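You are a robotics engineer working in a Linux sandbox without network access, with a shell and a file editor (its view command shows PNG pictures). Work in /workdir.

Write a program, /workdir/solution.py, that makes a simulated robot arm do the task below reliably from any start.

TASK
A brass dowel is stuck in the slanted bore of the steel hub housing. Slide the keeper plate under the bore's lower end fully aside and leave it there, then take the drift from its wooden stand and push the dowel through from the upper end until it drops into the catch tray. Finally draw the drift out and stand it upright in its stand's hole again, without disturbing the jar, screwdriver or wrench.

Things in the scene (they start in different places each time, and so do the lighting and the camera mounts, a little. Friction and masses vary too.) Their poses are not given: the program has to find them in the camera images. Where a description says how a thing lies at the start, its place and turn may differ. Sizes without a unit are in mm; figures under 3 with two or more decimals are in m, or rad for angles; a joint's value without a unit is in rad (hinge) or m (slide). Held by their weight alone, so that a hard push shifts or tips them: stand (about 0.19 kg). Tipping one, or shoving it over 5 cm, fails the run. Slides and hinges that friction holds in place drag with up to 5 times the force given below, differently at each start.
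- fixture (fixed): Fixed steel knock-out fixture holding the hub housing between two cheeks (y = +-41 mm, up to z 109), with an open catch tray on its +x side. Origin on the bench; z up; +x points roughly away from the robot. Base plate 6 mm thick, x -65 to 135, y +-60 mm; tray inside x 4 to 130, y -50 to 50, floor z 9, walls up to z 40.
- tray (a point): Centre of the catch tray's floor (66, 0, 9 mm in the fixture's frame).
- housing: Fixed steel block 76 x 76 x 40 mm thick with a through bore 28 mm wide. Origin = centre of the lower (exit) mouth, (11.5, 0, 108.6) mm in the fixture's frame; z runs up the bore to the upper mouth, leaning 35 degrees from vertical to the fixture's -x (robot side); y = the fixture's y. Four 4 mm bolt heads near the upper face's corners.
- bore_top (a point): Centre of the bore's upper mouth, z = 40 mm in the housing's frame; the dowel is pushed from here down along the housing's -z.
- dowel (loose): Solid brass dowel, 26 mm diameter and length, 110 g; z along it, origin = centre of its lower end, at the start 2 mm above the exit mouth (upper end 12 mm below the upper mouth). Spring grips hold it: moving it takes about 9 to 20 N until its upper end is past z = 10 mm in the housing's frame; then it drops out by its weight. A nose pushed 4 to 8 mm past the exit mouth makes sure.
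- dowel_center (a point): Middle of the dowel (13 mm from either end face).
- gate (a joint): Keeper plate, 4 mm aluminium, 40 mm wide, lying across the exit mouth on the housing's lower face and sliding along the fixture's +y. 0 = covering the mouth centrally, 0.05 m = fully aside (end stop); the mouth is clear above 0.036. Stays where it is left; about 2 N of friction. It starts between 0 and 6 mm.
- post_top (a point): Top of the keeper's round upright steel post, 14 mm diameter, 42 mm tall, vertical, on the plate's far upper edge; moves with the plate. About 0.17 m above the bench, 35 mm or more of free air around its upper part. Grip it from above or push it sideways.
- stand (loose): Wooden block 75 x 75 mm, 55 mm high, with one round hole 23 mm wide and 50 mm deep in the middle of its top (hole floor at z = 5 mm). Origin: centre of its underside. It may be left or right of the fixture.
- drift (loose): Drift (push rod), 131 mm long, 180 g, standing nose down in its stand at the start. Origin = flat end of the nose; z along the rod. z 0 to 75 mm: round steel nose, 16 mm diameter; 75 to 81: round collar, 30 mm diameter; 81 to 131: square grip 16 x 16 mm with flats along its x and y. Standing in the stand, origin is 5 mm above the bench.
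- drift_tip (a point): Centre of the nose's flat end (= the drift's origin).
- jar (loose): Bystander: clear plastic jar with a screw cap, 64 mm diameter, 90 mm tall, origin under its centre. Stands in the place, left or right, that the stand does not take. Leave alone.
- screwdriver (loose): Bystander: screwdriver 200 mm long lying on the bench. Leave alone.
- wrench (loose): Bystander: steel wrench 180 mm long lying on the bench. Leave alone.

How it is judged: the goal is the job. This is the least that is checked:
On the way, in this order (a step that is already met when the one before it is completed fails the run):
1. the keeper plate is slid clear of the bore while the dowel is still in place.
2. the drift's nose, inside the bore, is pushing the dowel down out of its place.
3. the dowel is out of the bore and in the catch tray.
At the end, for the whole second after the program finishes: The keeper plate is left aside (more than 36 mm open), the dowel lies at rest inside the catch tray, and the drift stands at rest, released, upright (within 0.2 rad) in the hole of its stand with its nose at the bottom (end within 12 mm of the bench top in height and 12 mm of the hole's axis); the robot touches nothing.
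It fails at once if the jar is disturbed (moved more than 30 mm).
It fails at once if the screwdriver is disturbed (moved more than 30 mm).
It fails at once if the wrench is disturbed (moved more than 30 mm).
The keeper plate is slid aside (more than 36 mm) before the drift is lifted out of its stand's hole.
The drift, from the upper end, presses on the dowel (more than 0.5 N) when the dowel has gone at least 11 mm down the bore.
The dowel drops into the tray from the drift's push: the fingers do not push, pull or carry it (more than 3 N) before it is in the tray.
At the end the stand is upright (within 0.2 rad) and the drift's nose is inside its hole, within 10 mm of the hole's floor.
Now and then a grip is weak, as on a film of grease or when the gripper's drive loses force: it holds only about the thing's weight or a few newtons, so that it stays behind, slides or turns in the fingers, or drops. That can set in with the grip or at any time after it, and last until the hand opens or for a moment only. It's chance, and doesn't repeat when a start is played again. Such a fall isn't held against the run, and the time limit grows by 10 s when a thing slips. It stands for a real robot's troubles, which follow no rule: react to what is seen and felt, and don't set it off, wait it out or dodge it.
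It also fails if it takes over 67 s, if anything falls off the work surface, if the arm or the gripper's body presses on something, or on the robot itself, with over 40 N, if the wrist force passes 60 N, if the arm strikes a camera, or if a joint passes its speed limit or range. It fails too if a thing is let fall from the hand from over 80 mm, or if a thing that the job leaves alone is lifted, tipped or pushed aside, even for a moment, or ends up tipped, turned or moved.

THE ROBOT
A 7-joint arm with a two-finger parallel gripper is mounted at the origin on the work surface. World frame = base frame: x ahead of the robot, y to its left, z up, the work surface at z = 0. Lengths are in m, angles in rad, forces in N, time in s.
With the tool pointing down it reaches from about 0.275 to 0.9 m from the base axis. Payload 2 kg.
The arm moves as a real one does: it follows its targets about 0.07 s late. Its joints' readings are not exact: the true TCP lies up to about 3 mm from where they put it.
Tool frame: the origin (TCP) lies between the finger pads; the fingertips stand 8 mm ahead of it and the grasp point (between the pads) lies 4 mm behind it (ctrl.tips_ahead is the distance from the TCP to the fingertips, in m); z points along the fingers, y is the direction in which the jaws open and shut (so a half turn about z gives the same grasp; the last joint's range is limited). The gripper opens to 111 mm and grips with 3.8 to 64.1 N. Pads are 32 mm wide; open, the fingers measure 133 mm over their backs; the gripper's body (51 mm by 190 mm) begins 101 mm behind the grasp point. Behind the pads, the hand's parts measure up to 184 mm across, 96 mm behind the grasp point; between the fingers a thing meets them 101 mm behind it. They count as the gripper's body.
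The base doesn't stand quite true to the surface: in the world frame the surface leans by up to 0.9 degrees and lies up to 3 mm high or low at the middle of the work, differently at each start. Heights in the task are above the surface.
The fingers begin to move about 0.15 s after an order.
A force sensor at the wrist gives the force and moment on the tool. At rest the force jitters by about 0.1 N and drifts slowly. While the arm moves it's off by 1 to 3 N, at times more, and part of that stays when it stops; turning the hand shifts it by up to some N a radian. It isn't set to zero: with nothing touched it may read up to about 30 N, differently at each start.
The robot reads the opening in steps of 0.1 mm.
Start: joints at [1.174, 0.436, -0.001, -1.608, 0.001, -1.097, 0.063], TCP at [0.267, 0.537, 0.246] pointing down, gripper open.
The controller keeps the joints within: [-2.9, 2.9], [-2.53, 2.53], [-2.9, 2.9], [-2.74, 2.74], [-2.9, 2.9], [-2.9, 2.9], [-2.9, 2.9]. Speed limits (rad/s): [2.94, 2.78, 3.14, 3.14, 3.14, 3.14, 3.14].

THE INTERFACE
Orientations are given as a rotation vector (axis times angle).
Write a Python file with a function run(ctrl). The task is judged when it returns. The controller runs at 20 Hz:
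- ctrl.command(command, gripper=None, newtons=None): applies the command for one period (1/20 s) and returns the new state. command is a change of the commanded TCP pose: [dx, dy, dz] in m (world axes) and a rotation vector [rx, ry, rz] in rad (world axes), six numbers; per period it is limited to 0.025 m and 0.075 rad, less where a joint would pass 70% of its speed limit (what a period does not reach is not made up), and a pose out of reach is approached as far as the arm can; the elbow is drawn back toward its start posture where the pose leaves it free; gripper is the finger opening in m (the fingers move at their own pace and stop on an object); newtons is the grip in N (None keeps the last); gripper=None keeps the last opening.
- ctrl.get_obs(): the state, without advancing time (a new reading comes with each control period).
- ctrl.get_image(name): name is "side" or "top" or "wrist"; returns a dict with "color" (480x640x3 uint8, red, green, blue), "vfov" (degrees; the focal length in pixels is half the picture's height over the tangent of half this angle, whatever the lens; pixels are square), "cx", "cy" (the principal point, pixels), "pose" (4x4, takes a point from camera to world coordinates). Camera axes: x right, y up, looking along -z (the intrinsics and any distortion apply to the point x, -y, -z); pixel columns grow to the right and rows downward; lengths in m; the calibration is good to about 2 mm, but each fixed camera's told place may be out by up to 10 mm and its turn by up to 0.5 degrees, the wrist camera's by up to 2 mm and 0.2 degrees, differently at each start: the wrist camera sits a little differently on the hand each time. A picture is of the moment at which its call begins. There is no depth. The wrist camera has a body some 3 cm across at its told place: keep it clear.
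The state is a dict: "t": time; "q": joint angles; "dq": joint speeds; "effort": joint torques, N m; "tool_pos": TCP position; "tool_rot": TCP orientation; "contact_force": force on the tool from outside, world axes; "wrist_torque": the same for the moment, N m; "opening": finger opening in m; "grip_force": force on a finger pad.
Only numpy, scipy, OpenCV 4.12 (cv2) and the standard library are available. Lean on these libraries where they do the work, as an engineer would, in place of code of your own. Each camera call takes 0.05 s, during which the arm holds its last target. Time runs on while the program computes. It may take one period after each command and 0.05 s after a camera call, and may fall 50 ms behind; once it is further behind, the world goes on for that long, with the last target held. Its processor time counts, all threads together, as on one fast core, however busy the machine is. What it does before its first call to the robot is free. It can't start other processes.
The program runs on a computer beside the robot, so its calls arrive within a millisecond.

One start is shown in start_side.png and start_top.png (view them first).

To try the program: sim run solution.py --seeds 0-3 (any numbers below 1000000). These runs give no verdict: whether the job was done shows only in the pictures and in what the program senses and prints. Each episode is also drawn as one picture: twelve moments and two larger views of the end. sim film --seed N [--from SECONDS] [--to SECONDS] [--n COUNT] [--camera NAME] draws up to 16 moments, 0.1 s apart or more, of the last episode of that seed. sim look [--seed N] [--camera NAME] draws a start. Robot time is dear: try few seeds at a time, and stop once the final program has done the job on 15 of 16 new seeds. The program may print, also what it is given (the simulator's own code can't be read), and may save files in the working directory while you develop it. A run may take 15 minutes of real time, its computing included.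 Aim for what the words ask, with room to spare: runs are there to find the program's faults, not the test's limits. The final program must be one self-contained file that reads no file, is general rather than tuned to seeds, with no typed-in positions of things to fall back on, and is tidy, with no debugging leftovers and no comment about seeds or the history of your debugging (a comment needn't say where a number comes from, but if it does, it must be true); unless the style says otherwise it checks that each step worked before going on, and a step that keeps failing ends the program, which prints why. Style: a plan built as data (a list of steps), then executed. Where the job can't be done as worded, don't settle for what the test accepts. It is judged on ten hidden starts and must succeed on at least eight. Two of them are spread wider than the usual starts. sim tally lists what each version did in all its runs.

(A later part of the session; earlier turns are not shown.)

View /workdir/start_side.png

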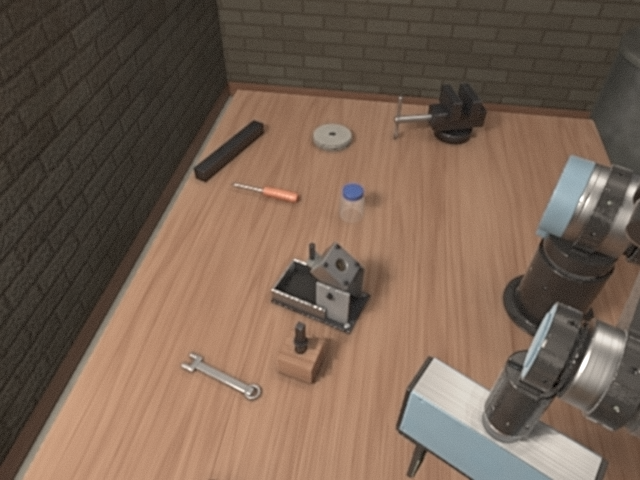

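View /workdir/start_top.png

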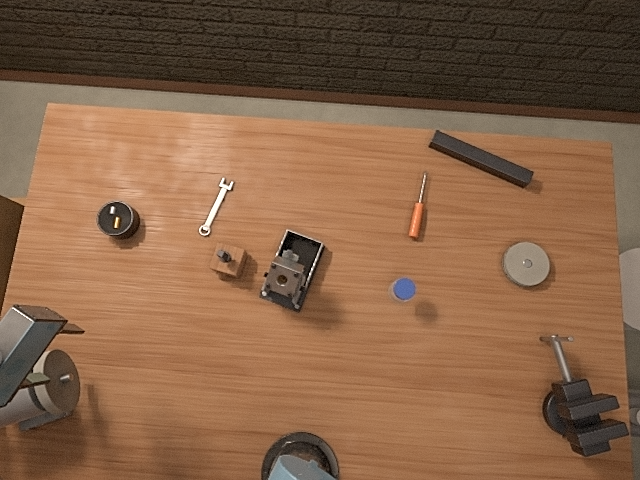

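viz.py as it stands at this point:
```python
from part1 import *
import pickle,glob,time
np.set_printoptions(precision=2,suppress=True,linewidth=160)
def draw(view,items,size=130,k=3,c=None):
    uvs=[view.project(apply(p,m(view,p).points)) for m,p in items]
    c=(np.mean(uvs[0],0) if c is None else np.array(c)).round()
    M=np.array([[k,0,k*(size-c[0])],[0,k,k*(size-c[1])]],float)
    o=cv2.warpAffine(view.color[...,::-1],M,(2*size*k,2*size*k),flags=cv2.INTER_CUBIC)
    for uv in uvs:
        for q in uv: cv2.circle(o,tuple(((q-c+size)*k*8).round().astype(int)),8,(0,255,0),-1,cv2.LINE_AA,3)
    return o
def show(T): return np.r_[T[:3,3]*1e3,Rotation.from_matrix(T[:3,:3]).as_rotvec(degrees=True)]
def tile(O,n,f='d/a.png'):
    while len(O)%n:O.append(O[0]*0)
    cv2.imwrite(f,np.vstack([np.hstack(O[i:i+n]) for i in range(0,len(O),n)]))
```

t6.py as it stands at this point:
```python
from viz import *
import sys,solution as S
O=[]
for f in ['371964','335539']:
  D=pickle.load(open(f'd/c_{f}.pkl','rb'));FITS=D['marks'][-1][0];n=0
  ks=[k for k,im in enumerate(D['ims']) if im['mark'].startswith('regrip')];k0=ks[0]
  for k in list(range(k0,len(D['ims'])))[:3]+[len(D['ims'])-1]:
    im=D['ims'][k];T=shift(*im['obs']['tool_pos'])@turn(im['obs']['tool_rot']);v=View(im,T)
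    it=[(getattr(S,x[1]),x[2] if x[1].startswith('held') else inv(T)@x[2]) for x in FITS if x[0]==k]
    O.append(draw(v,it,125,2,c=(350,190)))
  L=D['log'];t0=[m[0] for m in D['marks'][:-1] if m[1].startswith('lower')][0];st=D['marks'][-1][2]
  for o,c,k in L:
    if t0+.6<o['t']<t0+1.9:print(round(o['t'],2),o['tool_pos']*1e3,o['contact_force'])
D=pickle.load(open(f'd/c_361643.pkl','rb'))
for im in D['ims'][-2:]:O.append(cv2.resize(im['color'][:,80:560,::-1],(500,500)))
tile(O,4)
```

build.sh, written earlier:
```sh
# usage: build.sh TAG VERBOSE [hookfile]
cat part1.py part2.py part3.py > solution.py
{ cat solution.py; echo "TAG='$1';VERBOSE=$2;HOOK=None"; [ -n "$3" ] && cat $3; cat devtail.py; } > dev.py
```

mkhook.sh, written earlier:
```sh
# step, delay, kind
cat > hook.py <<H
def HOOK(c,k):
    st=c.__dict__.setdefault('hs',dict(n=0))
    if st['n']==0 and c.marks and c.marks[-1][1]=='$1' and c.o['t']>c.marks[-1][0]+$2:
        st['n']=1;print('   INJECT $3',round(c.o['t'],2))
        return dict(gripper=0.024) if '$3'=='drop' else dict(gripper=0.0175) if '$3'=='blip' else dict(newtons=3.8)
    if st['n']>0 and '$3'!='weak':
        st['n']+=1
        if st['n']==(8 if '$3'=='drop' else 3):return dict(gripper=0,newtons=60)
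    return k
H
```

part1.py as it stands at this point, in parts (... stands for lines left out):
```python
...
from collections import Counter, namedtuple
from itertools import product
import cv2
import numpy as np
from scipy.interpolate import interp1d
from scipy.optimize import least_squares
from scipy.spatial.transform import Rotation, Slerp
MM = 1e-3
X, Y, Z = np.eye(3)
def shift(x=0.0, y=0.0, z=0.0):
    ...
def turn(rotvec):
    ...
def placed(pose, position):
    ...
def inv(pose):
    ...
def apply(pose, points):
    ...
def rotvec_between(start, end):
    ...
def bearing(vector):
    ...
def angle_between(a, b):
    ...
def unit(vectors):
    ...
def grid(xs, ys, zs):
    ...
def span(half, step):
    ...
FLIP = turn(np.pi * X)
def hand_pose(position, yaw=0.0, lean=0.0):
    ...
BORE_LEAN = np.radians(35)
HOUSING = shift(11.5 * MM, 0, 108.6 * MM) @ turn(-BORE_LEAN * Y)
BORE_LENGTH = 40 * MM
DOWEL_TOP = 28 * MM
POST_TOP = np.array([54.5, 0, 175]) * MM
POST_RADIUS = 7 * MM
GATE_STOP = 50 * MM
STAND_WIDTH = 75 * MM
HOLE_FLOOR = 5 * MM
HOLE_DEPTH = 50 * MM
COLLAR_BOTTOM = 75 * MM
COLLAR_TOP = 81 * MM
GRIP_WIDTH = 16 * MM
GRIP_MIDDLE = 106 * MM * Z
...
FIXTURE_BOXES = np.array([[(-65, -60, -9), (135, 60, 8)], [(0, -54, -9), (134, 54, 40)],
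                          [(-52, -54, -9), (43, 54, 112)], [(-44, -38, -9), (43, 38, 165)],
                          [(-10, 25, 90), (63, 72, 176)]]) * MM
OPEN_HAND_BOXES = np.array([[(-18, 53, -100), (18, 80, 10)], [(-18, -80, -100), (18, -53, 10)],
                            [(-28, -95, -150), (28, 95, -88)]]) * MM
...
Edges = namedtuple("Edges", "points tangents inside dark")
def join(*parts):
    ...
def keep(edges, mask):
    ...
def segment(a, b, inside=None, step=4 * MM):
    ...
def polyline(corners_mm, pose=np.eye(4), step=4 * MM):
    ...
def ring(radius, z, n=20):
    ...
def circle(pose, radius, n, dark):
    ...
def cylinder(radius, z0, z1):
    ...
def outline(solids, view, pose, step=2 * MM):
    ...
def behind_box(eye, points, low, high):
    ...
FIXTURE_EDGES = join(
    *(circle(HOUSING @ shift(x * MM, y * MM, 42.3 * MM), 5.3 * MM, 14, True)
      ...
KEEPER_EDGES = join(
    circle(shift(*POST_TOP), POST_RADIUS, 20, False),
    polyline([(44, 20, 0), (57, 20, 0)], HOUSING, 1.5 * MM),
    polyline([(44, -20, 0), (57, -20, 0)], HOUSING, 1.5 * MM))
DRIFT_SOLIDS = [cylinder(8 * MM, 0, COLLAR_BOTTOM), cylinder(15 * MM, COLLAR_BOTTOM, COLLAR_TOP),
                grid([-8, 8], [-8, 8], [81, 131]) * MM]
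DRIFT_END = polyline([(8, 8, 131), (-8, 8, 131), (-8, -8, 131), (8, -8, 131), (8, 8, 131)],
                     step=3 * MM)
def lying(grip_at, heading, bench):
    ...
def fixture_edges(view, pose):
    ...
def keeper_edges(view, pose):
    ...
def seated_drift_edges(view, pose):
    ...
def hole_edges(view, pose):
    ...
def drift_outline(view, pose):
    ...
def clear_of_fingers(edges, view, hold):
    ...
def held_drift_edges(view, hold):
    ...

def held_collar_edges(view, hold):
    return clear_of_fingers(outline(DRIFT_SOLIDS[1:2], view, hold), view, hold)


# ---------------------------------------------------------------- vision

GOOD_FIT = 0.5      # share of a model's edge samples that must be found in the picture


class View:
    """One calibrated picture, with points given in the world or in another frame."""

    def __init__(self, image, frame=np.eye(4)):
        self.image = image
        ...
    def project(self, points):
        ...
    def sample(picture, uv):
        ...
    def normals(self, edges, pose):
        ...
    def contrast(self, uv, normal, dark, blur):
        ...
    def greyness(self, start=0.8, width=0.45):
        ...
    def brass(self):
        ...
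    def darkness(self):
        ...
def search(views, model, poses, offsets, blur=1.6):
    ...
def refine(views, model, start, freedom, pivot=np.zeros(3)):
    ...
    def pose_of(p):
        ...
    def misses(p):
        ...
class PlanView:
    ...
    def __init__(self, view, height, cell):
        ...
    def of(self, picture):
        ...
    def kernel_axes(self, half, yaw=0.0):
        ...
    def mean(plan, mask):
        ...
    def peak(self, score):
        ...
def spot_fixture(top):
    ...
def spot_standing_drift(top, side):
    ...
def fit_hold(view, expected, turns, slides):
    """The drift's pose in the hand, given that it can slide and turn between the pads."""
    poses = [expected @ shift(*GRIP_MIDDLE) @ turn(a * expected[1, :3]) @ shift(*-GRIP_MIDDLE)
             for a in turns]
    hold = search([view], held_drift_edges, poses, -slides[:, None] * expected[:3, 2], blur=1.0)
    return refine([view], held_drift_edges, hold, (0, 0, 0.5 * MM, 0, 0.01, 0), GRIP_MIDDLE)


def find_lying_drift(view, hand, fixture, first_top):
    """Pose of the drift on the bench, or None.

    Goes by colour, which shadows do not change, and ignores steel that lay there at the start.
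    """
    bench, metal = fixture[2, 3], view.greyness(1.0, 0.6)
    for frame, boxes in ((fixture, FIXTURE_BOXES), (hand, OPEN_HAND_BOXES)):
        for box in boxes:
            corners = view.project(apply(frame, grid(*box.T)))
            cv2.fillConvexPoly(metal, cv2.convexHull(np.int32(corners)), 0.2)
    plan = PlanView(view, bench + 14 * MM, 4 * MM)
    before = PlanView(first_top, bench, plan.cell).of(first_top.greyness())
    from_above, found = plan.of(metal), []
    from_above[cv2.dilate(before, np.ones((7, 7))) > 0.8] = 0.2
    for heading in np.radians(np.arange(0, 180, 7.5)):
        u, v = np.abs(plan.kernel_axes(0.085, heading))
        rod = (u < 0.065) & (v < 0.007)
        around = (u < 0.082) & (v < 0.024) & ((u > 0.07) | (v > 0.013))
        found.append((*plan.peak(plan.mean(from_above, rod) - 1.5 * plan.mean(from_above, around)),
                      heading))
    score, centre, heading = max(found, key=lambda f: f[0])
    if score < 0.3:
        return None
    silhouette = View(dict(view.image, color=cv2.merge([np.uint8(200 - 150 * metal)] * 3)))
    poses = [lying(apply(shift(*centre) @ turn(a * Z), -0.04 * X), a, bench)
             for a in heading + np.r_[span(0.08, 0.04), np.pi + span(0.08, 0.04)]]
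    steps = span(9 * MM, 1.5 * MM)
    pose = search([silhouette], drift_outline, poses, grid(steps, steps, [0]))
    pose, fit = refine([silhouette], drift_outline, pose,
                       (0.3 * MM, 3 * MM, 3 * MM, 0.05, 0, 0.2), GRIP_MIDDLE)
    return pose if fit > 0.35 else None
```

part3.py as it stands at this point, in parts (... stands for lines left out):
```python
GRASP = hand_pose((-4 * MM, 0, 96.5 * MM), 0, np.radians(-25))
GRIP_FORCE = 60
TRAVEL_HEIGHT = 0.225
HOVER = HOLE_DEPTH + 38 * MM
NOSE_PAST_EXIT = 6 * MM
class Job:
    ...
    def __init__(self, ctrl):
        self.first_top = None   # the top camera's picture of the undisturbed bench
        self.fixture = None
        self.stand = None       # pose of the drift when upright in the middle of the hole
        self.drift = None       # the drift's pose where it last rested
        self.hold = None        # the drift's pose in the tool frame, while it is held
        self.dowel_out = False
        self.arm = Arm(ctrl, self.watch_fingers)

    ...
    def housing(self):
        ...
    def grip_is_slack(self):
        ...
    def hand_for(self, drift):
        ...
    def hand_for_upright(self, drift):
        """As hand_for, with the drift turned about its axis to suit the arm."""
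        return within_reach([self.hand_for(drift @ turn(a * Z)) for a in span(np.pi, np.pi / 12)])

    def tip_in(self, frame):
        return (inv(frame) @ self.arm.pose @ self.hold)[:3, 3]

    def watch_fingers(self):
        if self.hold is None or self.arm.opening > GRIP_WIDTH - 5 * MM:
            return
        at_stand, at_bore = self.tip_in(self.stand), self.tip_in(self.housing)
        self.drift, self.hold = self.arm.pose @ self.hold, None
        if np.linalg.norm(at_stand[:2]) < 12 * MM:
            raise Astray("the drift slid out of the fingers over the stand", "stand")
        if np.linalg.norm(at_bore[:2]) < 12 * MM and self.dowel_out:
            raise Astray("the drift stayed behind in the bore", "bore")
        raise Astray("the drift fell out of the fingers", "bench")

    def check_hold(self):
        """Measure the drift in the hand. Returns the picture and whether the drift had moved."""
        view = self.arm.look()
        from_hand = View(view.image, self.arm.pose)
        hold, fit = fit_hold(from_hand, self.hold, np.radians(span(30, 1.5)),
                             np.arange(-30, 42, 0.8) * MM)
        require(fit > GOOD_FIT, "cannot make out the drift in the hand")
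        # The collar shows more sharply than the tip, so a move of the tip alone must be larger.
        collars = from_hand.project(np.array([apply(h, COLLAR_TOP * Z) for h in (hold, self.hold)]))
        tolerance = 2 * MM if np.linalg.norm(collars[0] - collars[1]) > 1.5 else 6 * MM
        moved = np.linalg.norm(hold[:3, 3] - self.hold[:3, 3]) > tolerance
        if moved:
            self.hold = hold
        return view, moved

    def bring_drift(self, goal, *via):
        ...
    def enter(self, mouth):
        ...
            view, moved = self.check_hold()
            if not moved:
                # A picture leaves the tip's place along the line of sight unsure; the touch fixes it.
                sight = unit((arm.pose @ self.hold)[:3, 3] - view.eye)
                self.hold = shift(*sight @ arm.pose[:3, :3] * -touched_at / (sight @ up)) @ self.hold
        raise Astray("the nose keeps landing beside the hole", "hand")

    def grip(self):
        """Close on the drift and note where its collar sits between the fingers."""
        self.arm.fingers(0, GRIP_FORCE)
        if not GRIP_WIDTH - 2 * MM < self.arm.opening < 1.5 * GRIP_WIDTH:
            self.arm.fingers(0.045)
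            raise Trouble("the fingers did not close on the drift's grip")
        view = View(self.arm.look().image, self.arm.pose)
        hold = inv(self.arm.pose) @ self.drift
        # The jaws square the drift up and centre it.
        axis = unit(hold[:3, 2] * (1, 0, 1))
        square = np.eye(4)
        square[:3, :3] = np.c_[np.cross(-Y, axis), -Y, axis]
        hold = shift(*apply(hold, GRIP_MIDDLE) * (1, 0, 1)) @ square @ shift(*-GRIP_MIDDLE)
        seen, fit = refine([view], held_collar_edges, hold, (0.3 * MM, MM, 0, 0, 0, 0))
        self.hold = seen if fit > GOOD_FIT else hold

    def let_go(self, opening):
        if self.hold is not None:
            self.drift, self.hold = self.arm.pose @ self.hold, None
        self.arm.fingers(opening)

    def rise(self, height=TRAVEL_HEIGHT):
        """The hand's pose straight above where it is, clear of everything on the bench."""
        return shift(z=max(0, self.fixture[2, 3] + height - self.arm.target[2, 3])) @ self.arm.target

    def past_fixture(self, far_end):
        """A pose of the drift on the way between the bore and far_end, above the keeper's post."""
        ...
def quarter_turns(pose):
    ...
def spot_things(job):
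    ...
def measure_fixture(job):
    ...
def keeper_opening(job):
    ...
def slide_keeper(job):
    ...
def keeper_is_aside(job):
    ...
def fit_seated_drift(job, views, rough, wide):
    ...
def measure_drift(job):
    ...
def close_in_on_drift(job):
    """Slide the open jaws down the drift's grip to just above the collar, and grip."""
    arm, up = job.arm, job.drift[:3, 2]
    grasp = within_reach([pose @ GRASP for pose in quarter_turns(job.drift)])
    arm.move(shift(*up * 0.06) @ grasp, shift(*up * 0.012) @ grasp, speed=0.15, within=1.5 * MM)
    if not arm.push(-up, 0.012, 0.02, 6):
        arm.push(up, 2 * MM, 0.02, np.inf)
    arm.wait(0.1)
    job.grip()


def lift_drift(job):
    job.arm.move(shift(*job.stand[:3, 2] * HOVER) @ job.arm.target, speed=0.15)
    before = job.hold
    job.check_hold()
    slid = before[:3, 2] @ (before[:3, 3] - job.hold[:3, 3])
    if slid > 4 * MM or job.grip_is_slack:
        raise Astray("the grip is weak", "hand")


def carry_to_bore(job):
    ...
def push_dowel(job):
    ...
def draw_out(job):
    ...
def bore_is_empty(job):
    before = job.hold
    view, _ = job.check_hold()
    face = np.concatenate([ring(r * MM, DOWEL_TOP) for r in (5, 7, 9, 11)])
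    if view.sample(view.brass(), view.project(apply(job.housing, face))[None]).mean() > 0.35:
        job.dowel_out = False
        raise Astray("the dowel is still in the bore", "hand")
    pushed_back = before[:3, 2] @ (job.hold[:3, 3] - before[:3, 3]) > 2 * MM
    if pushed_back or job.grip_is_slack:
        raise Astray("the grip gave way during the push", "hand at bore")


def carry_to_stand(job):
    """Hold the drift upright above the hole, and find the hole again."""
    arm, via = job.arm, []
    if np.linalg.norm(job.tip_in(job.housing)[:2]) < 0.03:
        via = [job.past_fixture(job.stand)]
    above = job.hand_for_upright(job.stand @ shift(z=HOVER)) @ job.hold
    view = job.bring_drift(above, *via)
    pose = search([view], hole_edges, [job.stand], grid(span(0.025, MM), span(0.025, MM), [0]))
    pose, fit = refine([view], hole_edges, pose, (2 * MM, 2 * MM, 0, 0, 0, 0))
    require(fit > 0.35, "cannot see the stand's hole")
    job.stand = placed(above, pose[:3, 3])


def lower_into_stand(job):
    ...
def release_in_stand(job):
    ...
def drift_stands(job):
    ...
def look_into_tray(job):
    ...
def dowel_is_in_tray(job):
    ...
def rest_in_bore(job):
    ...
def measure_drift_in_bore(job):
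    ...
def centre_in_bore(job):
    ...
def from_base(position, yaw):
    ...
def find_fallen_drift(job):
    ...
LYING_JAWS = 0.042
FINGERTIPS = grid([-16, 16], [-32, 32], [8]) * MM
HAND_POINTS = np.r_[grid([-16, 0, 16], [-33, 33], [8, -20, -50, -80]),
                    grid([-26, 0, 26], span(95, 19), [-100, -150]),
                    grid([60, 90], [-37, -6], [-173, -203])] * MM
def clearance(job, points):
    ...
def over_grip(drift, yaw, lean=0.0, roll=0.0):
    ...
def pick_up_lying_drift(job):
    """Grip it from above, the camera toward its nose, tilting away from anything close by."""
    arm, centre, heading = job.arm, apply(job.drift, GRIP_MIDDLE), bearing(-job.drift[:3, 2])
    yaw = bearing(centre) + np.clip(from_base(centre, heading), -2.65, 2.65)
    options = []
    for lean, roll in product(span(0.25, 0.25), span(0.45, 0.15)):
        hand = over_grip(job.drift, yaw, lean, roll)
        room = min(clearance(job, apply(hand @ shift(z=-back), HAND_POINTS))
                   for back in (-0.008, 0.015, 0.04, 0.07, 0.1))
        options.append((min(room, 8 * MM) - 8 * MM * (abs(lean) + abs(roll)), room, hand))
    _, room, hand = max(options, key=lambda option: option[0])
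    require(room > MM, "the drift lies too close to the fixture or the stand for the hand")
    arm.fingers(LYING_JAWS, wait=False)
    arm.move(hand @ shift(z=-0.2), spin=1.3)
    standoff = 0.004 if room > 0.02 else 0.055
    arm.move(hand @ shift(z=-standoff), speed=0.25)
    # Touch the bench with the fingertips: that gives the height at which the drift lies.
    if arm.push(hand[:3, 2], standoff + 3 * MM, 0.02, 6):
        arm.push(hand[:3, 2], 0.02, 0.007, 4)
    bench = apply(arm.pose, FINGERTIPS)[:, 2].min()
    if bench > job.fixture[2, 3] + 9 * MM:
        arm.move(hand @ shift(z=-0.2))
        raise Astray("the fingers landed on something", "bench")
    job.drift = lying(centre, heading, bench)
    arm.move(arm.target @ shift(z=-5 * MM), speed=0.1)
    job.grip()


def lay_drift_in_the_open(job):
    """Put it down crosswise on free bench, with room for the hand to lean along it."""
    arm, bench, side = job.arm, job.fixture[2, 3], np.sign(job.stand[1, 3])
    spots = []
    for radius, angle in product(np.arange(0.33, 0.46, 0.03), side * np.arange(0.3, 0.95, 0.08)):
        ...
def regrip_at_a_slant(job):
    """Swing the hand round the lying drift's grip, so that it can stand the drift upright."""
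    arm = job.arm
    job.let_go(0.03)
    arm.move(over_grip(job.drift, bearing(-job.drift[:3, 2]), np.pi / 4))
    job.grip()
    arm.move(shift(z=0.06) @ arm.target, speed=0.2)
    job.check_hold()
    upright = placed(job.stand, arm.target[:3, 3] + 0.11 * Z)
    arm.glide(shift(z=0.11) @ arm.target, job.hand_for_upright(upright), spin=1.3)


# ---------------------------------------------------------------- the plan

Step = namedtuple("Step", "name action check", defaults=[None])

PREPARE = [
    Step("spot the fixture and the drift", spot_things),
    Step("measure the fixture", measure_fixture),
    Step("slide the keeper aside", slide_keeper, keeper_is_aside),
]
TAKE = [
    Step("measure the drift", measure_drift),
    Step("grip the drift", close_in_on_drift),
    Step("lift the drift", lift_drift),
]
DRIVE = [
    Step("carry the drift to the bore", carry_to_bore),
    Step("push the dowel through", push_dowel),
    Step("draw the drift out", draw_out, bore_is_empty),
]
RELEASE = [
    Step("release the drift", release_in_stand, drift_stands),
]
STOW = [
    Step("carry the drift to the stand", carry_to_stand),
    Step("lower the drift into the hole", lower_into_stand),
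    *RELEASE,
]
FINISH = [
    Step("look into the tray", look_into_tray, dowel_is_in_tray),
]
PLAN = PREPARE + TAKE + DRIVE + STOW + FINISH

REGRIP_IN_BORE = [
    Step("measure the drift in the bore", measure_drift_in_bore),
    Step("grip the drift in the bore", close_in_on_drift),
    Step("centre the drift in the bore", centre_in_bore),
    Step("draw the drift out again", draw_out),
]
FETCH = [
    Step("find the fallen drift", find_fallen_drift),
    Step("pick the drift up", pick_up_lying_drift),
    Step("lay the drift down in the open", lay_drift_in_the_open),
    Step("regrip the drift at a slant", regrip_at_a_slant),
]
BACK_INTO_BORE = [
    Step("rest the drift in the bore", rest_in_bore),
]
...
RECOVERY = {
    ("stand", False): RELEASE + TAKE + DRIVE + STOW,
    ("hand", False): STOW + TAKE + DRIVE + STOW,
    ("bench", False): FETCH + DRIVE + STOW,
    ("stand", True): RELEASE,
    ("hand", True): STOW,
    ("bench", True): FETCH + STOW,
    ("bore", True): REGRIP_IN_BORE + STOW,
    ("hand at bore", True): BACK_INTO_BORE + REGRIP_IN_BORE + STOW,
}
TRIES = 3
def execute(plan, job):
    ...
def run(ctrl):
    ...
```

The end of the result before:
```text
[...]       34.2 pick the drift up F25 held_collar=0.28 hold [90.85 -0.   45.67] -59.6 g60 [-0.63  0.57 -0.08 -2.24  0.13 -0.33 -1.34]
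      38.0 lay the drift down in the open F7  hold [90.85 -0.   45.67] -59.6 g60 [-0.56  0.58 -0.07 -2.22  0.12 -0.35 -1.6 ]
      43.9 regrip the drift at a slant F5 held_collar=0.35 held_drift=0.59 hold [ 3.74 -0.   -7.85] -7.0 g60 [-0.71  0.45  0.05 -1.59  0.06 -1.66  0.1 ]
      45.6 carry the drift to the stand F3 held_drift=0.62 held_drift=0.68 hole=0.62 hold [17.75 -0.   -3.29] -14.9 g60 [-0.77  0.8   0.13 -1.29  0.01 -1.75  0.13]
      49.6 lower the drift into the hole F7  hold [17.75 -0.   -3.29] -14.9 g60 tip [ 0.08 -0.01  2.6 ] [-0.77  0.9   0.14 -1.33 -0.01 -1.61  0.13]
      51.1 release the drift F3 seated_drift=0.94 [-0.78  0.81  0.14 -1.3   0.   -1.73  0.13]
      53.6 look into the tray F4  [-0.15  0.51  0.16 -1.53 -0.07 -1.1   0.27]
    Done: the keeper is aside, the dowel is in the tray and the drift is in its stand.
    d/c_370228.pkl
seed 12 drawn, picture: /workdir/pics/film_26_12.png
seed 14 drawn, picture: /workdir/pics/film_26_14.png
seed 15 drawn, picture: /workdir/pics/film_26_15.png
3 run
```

```bash
cd /workdir; cat > t6.py <<'E'
from viz import *
import sys,solution as S
O=[]
for f in sys.argv[1:]:
  D=pickle.load(open(f,'rb'));FITS=D['marks'][-1][0];n=0;F=D['marks'][-1][1];print(f,F[2,3],D['marks'][-1][2][2,3])
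  ks=[k for k,im in enumerate(D['ims']) if im['mark'].startswith('pick')];k0=ks[0]
  for k in (list(range(k0,len(D['ims'])))+[k0])[:4]:
    im=D['ims'][k];T=shift(*im['obs']['tool_pos'])@turn(im['obs']['tool_rot']);v=View(im,T);print(im['mark'],T[2,3],im['obs']['opening'])
    it=[(getattr(S,x[1]),x[2] if x[1].startswith('held') else inv(T)@x[2]) for x in FITS if x[0]==k]
    O.append(draw(v,it,160,1,c=(350,190)) if 0 else cv2.resize(draw(v,it,160,2,c=(350,180)),(500,500)))
  t0=[m[0] for m in D['marks'][:-1] if m[1].startswith('regrip')][0]
  for o,c,k in D['log']:
    if t0-.6<o['t']<t0+.1:print(round(o['t'],2),o['tool_pos']*1e3,o['contact_force'],o['wrist_torque'])
tile(O,4)
E
python3 t6.py d/c_335539.pkl d/c_361643.pkl d/c_370228.pkl
```

View /workdir/d/a.png

```text
d/c_335539.pkl 0.0002349749837314652 0.009635738464680979
pick the drift up 0.01438012158276221 0.020374
regrip the drift at a slant 0.024218397407636844 0.020007999999999998
regrip the drift at a slant 0.08262978380851199 0.020007999999999998
pick the drift up 0.01438012158276221 0.020374
37.27 [ 429.53 -134.84   18.27] [ 5.47 17.74 -5.92] [-0.95  0.12 -0.65]
37.33 [ 429.53 -134.84   17.77] [ 5.58 17.64 -5.92] [-0.95  0.12 -0.65]
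37.38 [ 429.52 -134.85   17.26] [ 5.19 17.61 -6.06] [-0.95  0.13 -0.63]
37.42 [ 429.52 -134.84   16.75] [ 5.29 17.82 -5.98] [-0.96  0.11 -0.64]
37.48 [ 429.51 -134.84   16.23] [ 5.3  17.8  -5.87] [-0.95  0.12 -0.65]
37.52 [ 429.51 -134.84   15.73] [ 5.29 18.05 -6.09] [-0.95  0.12 -0.64]
37.58 [ 429.51 -134.85   15.22] [ 5.09 17.88 -6.11] [-0.96  0.11 -0.64]
37.62 [ 429.52 -134.91   14.76] [ 4.3  17.11 -1.21] [-1.    0.2  -0.63]
37.67 [ 429.51 -135.05   14.49] [ 4.39 17.82  1.37] [-0.73  0.23 -0.62]
37.73 [ 429.49 -135.     14.74] [ 4.97 18.54 -2.83] [-0.68  0.08 -0.64]
37.77 [ 429.53 -134.9    15.12] [ 5.07 17.88 -5.19] [-0.92  0.13 -0.64]
37.83 [ 429.54 -134.85   15.34] [ 5.31 17.48 -5.91] [-0.96  0.11 -0.63]
37.88 [ 429.47 -134.79   15.42] [ 5.18 17.48 -6.19] [-0.96  0.11 -0.64]
37.92 [ 429.39 -134.77   15.48] [ 5.12 17.73 -6.2 ] [-0.95  0.12 -0.65]
d/c_361643.pkl -0.0005799499529606475 0.00571942856204232
pick the drift up 0.013832338189472567 0.019032
regrip the drift at a slant 0.023626926523120425 0.018543999999999998
regrip the drift at a slant 0.0820804335856626 0.018543999999999998
carry the drift to the stand 0.19439213979224618 0.018543999999999998
38.97 [ 389.53 -157.75   17.67] [ 8.77  6.58 -6.11] [-0.13  0.03 -0.15]
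39.02 [ 389.53 -157.75   17.16] [ 8.92  6.39 -5.72] [-0.12  0.01 -0.15]
39.07 [ 389.52 -157.75   16.65] [ 9.32  6.23 -5.79] [-0.13  0.02 -0.15]
39.12 [ 389.51 -157.75   16.14] [ 9.16  6.56 -5.77] [-0.13  0.02 -0.15]
39.17 [ 389.51 -157.75   15.63] [ 8.97  6.72 -5.57] [-0.13  0.03 -0.15]
39.22 [ 389.51 -157.75   15.12] [ 8.84  6.64 -5.51] [-0.13  0.02 -0.15]
39.27 [ 389.51 -157.74   14.62] [ 8.99  6.87 -5.71] [-0.12  0.03 -0.16]
39.32 [ 389.5  -157.75   14.12] [ 9.05  6.83 -4.88] [-0.12  0.02 -0.16]
39.37 [ 389.47 -157.82   13.67] [8.31 5.9  1.01] [-0.11  0.16 -0.13]
39.42 [ 389.41 -157.94   13.41] [7.98 6.86 3.65] [ 0.21  0.15 -0.12]
39.47 [ 389.43 -157.89   13.74] [ 8.98  7.48 -2.62] [ 0.15 -0.06 -0.15]
39.52 [ 389.54 -157.85   14.23] [ 8.96  6.83 -5.22] [-0.12  0.02 -0.16]
39.57 [ 389.59 -157.81   14.51] [ 8.99  6.72 -5.36] [-0.14  0.02 -0.15]
39.62 [ 389.52 -157.74   14.61] [ 9.28  6.71 -5.64] [-0.13  0.02 -0.15]
d/c_370228.pkl -0.0015543233604851294 -0.002183463909430422
pick the drift up 0.008024883072065008 0.020374
regrip the drift at a slant 0.01827743017769809 0.019886
regrip the drift at a slant 0.07675300165692683 0.019886
carry the drift to the stand 0.19306656987832757 0.019886
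37.47 [ 320.21 -272.22   11.64] [-2.91 -3.07  5.25] [ 0.24 -0.06  0.08]
37.52 [ 320.21 -272.23   11.14] [-2.96 -2.69  4.81] [ 0.23 -0.06  0.07]
37.57 [ 320.22 -272.23   10.65] [-2.92 -2.66  5.08] [ 0.23 -0.05  0.07]
37.62 [ 320.23 -272.24   10.15] [-2.45 -2.79  5.17] [ 0.24 -0.07  0.07]
37.67 [ 320.24 -272.25    9.65] [-2.66 -3.1   5.43] [ 0.23 -0.07  0.07]
37.72 [ 320.24 -272.25    9.15] [-2.66 -3.    5.15] [ 0.24 -0.07  0.08]
37.77 [ 320.24 -272.26    8.66] [-2.91 -3.11  6.25] [ 0.25 -0.05  0.08]
37.82 [ 320.19 -272.34    8.22] [-3.7  -3.3  12.27] [0.28 0.02 0.08]
37.87 [ 320.11 -272.44    7.96] [-3.58 -2.63 14.26] [ 0.55 -0.1   0.09]
37.92 [ 320.12 -272.4     8.3 ] [-2.14 -2.28  8.58] [ 0.45 -0.25  0.07]
37.97 [ 320.18 -272.36    8.8 ] [-2.56 -3.17  5.51] [ 0.24 -0.09  0.07]
38.02 [ 320.21 -272.31    9.1 ] [-2.6  -3.39  5.13] [ 0.23 -0.07  0.07]
38.07 [ 320.14 -272.2     9.2 ] [-2.7  -2.96  4.99] [ 0.24 -0.06  0.07]
```

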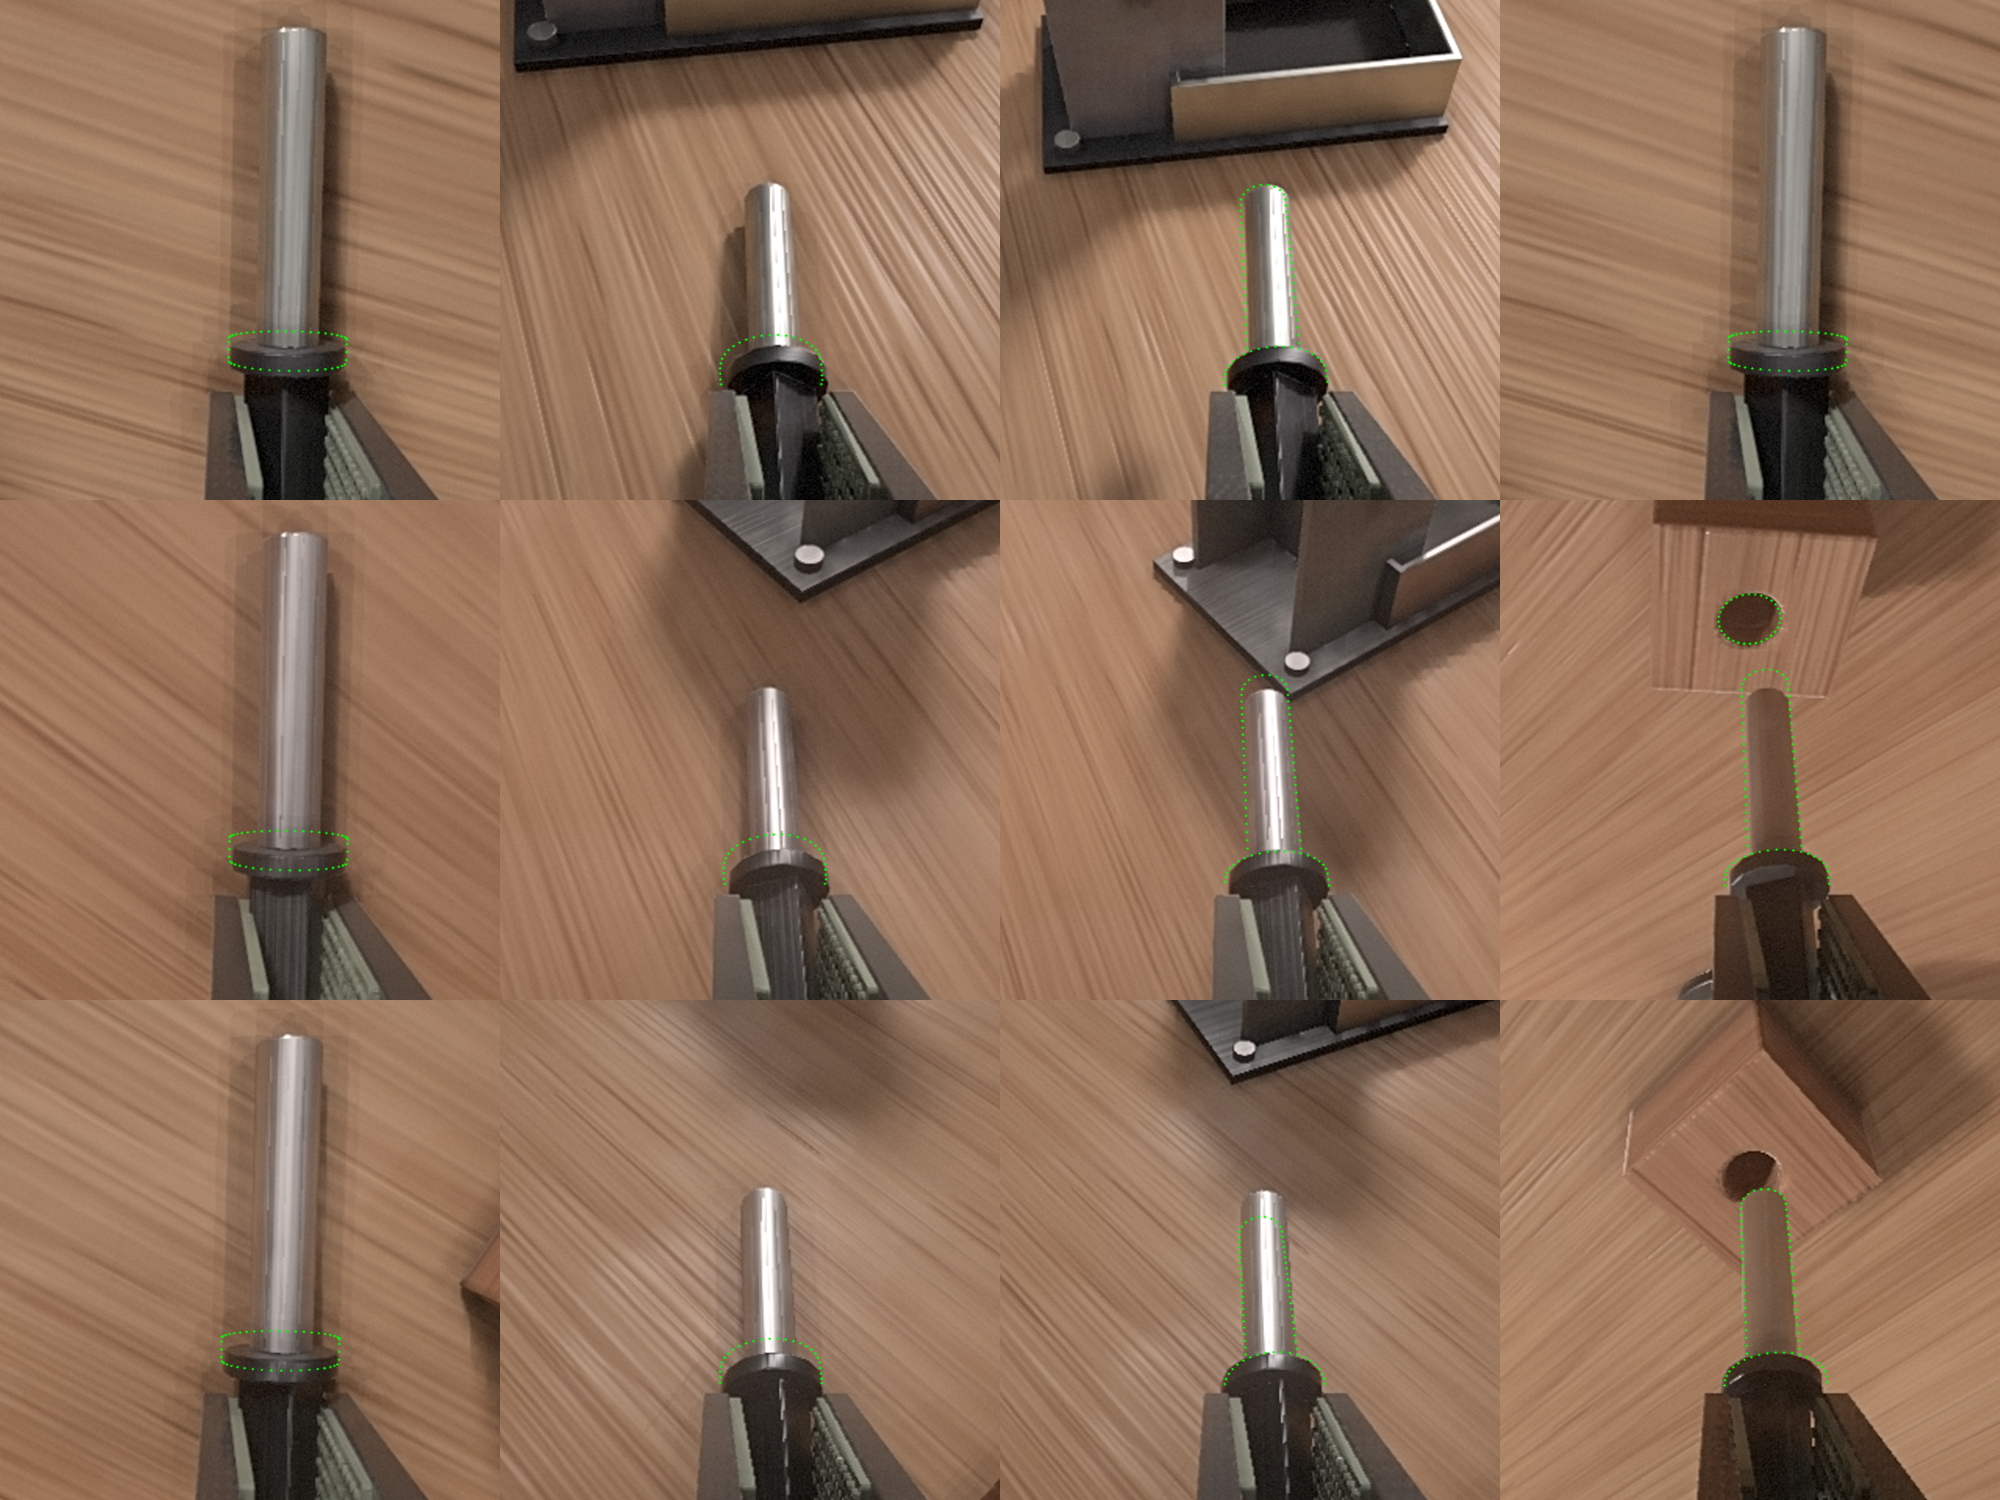

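```bash
cd /workdir; python3 - <<'E'
s=open('part1.py').read()
s=s.replace("(0, 0, 0.5 * MM, 0, 0.01, 0), GRIP_MIDDLE)","(0, 0.1 * MM, 0.5 * MM, 0, 0.01, 0), GRIP_MIDDLE)")
open('part1.py','w').write(s)
t=open('part3.py').read()
a=t.index("    def watch_fingers");b=t.index("    def check_hold")
t=t[:a]+'''    def place_of_drift(self):
        """Where the drift ends up when it is free at its last known pose."""
        def over(seat):
            return np.linalg.norm(apply(inv(seat), self.drift[:3, 3])[:2]) < 12 * MM
        if over(self.stand):
            return "stand"
        return "bore" if self.dowel_out and over(self.housing) else "bench"

    def watch_fingers(self):
        if self.hold is not None and self.arm.opening < GRIP_WIDTH - 5 * MM:
            self.drift, self.hold = self.arm.pose @ self.hold, None
            raise Astray("the drift slid out of the fingers", self.place_of_drift())

'''+t[b:]
t=t.replace('require(fit > GOOD_FIT, "cannot make out','require(fit > FAIR_FIT, "cannot make out').replace('require(fit > 0.35, "cannot see the stand','require(fit > FAIR_FIT, "cannot see the stand')
a=t.index("    def grip(self)");b=t.index("    def let_go")
t=t[:a]+'''    def grip(self):
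        """Close on the drift, and note just where it sits between the fingers."""
        place = self.place_of_drift()
        self.arm.fingers(0, GRIP_FORCE)
        if not GRIP_WIDTH - 2 * MM < self.arm.opening < 1.5 * GRIP_WIDTH:
            raise Astray("the fingers did not close on the drift's grip", place)
        view = View(self.arm.look().image, self.arm.pose)
        hold = inv(self.arm.pose) @ self.drift
        # The jaws square the drift up and centre it.
        axis = unit(hold[:3, 2] * (1, 0, 1))
        square = np.eye(4)
        square[:3, :3] = np.c_[np.cross(-Y, axis), -Y, axis]
        hold = shift(*apply(hold, GRIP_MIDDLE) * (1, 0, 1)) @ square @ shift(*-GRIP_MIDDLE)
        if place == "bench":
            offsets = grid([0], span(3 * MM, 0.5 * MM), span(12 * MM, 0.5 * MM)) @ hold[:3, :3].T
            seen = search([view], held_drift_edges, [hold], offsets, blur=1.0)
            seen, fit = refine([view], held_drift_edges, seen, (0, MM, MM, 0, 0, 0))
        else:
            seen, fit = refine([view], held_collar_edges, hold, (0.3 * MM, MM, 0, 0, 0, 0))
        self.hold = seen if fit > FAIR_FIT else hold

'''+t[b:]
t=t.replace("    job.arm.move(shift(*job.stand[:3, 2] * HOVER) @ job.arm.target, speed=0.15)\n    before = job.hold\n","    before = job.hold\n    job.arm.move(shift(*job.stand[:3, 2] * HOVER) @ job.grasp, speed=0.15)\n")
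t=t.replace("        self.hold = seen if fit","        self.grasp = self.arm.target\n        self.hold = seen if fit")
t=t.replace("        self.dowel_out = False\n        self.arm","        self.grasp = None       # the hand's pose when it last closed on the drift\n        self.dowel_out = False\n        self.arm")
a=t.index("    job.grip()\n    arm.move(shift(z=0.06)");b=t.index("# ---------------------------------------------------------------- the plan")
t=t[:a]+'''    job.grip()


def raise_drift_upright(job):
    upright = placed(job.stand, job.grasp[:3, 3] + 0.17 * Z)
    job.arm.glide(shift(z=0.17) @ job.grasp, job.hand_for_upright(upright), spin=1.3)


'''+t[b:]
t=t.replace('''regrip_at_a_slant),
''','''regrip_at_a_slant),
    Step("raise the drift upright", raise_drift_upright),
''')
open('part3.py','w').write(t)
s=open('part1.py').read()
s=s.replace("GOOD_FIT = 0.5      # share of a model's edge samples that must be found in the picture\n","# Share of a model's edge samples that must be found in the picture, for sharp and for faint edges.\nGOOD_FIT = 0.5\nFAIR_FIT = 0.35\n").replace("if fit > 0.35 else None","if fit > FAIR_FIT else None")
open('part1.py','w').write(s)
E
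sh build.sh c 1 hook.py; sim run dev.py --seeds 12,14 | grep -v -E 'spot the|the fixture F|keeper aside F' | cut -c1-170 | awk '/INJECT/{p=1} /^seed/{p=0;print} /peaks| s, /&&!p{print} p'
sh mkhook.sh 'draw the drift out' 0.15 drop; sh build.sh e 1 hook.py; sim run dev.py --seeds 16,17 | cut -c1-170 | awk '/INJECT/{p=1} /^seed/{p=0;print} /peaks| s, /&&!p{print} p'
```

```text
seed 12: ran (53.34 s, 1.74 s of it while the program computed)
seed 12: ran (53.34 s, 1.74 s of it while the program computed)
  peaks (forces smoothed over 0.04 s; joint_speed as a share of its limit): {'wrist_N': 17.19, 'joint_speed': 0.56}
       INJECT drop 25.65
      26.2 carry the drift to the stand F4  [-0.15  0.61 -0.2  -1.43  0.13 -1.4  -0.04]
    26.2 s, carry the drift to the stand: the drift slid out of the fingers
      29.3 find the fallen drift F7 drift_o=0.45 drift_o=0.65 [-0.06  0.14 -0.16 -2.04  0.03 -0.96  0.06]
      34.1 pick the drift up F23 held_drift=0.60 hold [89.15 -0.34 46.69] -59.6 g60 [-0.19  0.56 -0.08 -2.22  0.12 -0.36 -0.82]
      37.8 lay the drift down in the open F6  hold [89.15 -0.34 46.69] -59.6 g60 [-0.18  0.58 -0.04 -2.16  0.07 -0.4  -1.55]
      40.1 regrip the drift at a slant F3 held_drift=0.76 hold [18.49 -0.56 -7.48] -14.7 g60 [-1.09  0.77  0.46 -2.03  0.57 -0.82 -2.44]
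      42.8 raise the drift upright F5  hold [18.49 -0.56 -7.48] -14.7 g60 [-0.26  0.56  0.08 -1.46 -0.04 -1.8   0.01]
      44.3 carry the drift to the stand F3 held_drift=0.85 hole=0.88 hold [18.49 -0.56 -7.48] -14.7 g60 [-0.32  0.98  0.15 -0.91 -0.48 -1.84 -0.53]
      48.5 lower the drift into the hole F5  hold [18.49 -0.56 -7.48] -14.7 g60 tip [ 0.02  0.06 -0.54] [-0.26  1.08  0.01 -0.94 -0.38 -1.69 -0.53]
      49.9 release the drift F4 seated_drift=0.98 [-0.26  1.02 -0.   -0.89 -0.38 -1.79 -0.58]
      52.0 look into the tray F4  [ 0.33  0.41 -0.1  -1.7   0.04 -1.02  0.4 ]
    Done: the keeper is aside, the dowel is in the tray and the drift is in its stand.
    d/c_335539.pkl
seed 14: ran (55.06 s, 1.26 s of it while the program computed)
seed 14: ran (55.06 s, 1.26 s of it while the program computed)
  peaks (forces smoothed over 0.04 s; joint_speed as a share of its limit): {'wrist_N': 23.19, 'joint_speed': 0.56}
       INJECT drop 25.84
      26.4 carry the drift to the stand F3  [-0.31  0.51 -0.27 -1.65  0.15 -1.32 -0.17]
    26.4 s, carry the drift to the stand: the drift slid out of the fingers
      29.3 find the fallen drift F5 drift_o=0.81 drift_o=0.80 [-0.29  0.1  -0.23 -2.1   0.03 -0.94  0.07]
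      35.3 pick the drift up F26 held_drift=0.61 hold [87.47 -0.64 47.62] -59.6 g60 [-0.51  0.55 -0.09 -2.27  0.15 -0.33 -1.35]
      38.8 lay the drift down in the open F10  hold [87.47 -0.64 47.62] -59.6 g60 [-0.26  0.58 -0.04 -2.16  0.07 -0.4  -1.55]
      41.1 regrip the drift at a slant F3 held_drift=0.80 hold [18.48 -0.9  -8.59] -14.7 g60 [-1.17  0.77  0.46 -2.03  0.56 -0.82 -2.44]
      43.8 raise the drift upright F6  hold [18.48 -0.9  -8.59] -14.7 g60 [-0.35  0.56  0.08 -1.45 -0.02 -1.81  0.02]
      45.6 carry the drift to the stand F4 held_drift=0.84 hole=0.75 hold [18.48 -0.9  -8.59] -14.7 g60 [-0.73  0.78  0.04 -1.31  0.07 -1.73  0.11]
      50.1 lower the drift into the hole F8  hold [18.48 -0.9  -8.59] -14.7 g60 tip [-0.39 -0.04  2.52] [-0.77  0.86  0.12 -1.38  0.02 -1.59  0.15]
      51.5 release the drift F6 seated_drift=0.91 [-0.77  0.78  0.13 -1.34  0.03 -1.7   0.16]
      53.7 look into the tray F5  [ 0.    0.42  0.27 -1.66 -0.13 -1.06  0.09]
    Done: the keeper is aside, the dowel is in the tray and the drift is in its stand.
    d/c_361643.pkl
seed 12 drawn, picture: /workdir/pics/film_28_12.png
seed 14 drawn, picture: /workdir/pics/film_28_14.png
seed 16: ran (35.99 s, 0.94 s of it while the program computed)
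seed 16: ran (35.99 s, 0.94 s of it while the program computed)
  peaks (forces smoothed over 0.04 s; joint_speed as a share of its limit): {'wrist_N': 52.29, 'joint_speed': 0.42}
       INJECT drop 22.59
      23.2 draw the drift out F3  [ 0.56  0.12 -0.14 -2.15 -0.11 -0.72  0.58]
    23.2 s, draw the drift out: the drift slid out of the fingers
      24.3 measure the drift in the bore F2 seated_drift=0.84 [ 0.58  0.13 -0.16 -2.17 -0.11 -0.7   0.58]
      27.0 grip the drift in the bore F5  [ 0.6   0.34 -0.21 -2.16 -0.18 -0.51  0.51]
    27.0 s, grip the drift in the bore: the fingers did not close on the drift's grip
      28.6 measure the drift in the bore F3 seated_drift=0.81 [ 0.64  0.14 -0.23 -2.15 -0.09 -0.69  0.56]
      30.8 grip the drift in the bore F2  [ 0.61  0.34 -0.22 -2.14 -0.15 -0.54  0.48]
    30.8 s, grip the drift in the bore: the fingers did not close on the drift's grip
      32.5 measure the drift in the bore F50 seated_drift=0.86 [ 0.65  0.15 -0.24 -2.15 -0.08 -0.69  0.56]
      34.7 grip the drift in the bore F2  [ 0.58  0.33 -0.21 -2.15 -0.08 -0.52  0.48]
    34.7 s, grip the drift in the bore: the fingers did not close on the drift's grip
    Giving up: 'grip the drift in the bore' failed 3 times.
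    d/e_328647.pkl
seed 17: ran (43.27 s, 1.27 s of it while the program computed)
seed 17: ran (43.27 s, 1.27 s of it while the program computed)
  peaks (forces smoothed over 0.04 s; joint_speed as a share of its limit): {'wrist_N': 16.42, 'joint_speed': 0.5}
    15.5 s, lift the drift: the drift slid out of the fingers
       INJECT drop 30.02
      30.6 draw the drift out F3  [ 0.13  0.31 -0.06 -1.88  0.01 -0.76  0.13]
    30.6 s, draw the drift out: the drift slid out of the fingers
      31.7 measure the drift in the bore F2 seated_drift=0.75 [ 0.14  0.32 -0.07 -1.9   0.02 -0.74  0.13]
      34.5 grip the drift in the bore F9  [ 0.07  0.46 -0.04 -1.88  0.11 -0.59  0.12]
    34.5 s, grip the drift in the bore: the fingers did not close on the drift's grip
      36.1 measure the drift in the bore F10 seated_drift=0.77 [ 0.14  0.32 -0.08 -1.9   0.02 -0.74  0.13]
      38.2 grip the drift in the bore F15  [ 0.1   0.47 -0.06 -1.88  0.05 -0.59  0.1 ]
    38.2 s, grip the drift in the bore: the fingers did not close on the drift's grip
      39.8 measure the drift in the bore F12 seated_drift=0.94 [ 0.15  0.32 -0.09 -1.9   0.02 -0.74  0.12]
      42.0 grip the drift in the bore F12  [ 0.16  0.48 -0.09 -1.88 -0.02 -0.59  0.09]
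    42.0 s, grip the drift in the bore: the fingers did not close on the drift's grip
    Giving up: 'grip the drift in the bore' failed 3 times.
    d/e_339483.pkl
seed 16 drawn, picture: /workdir/pics/film_30_16.png
seed 17 drawn, picture: /workdir/pics/film_30_17.png
```

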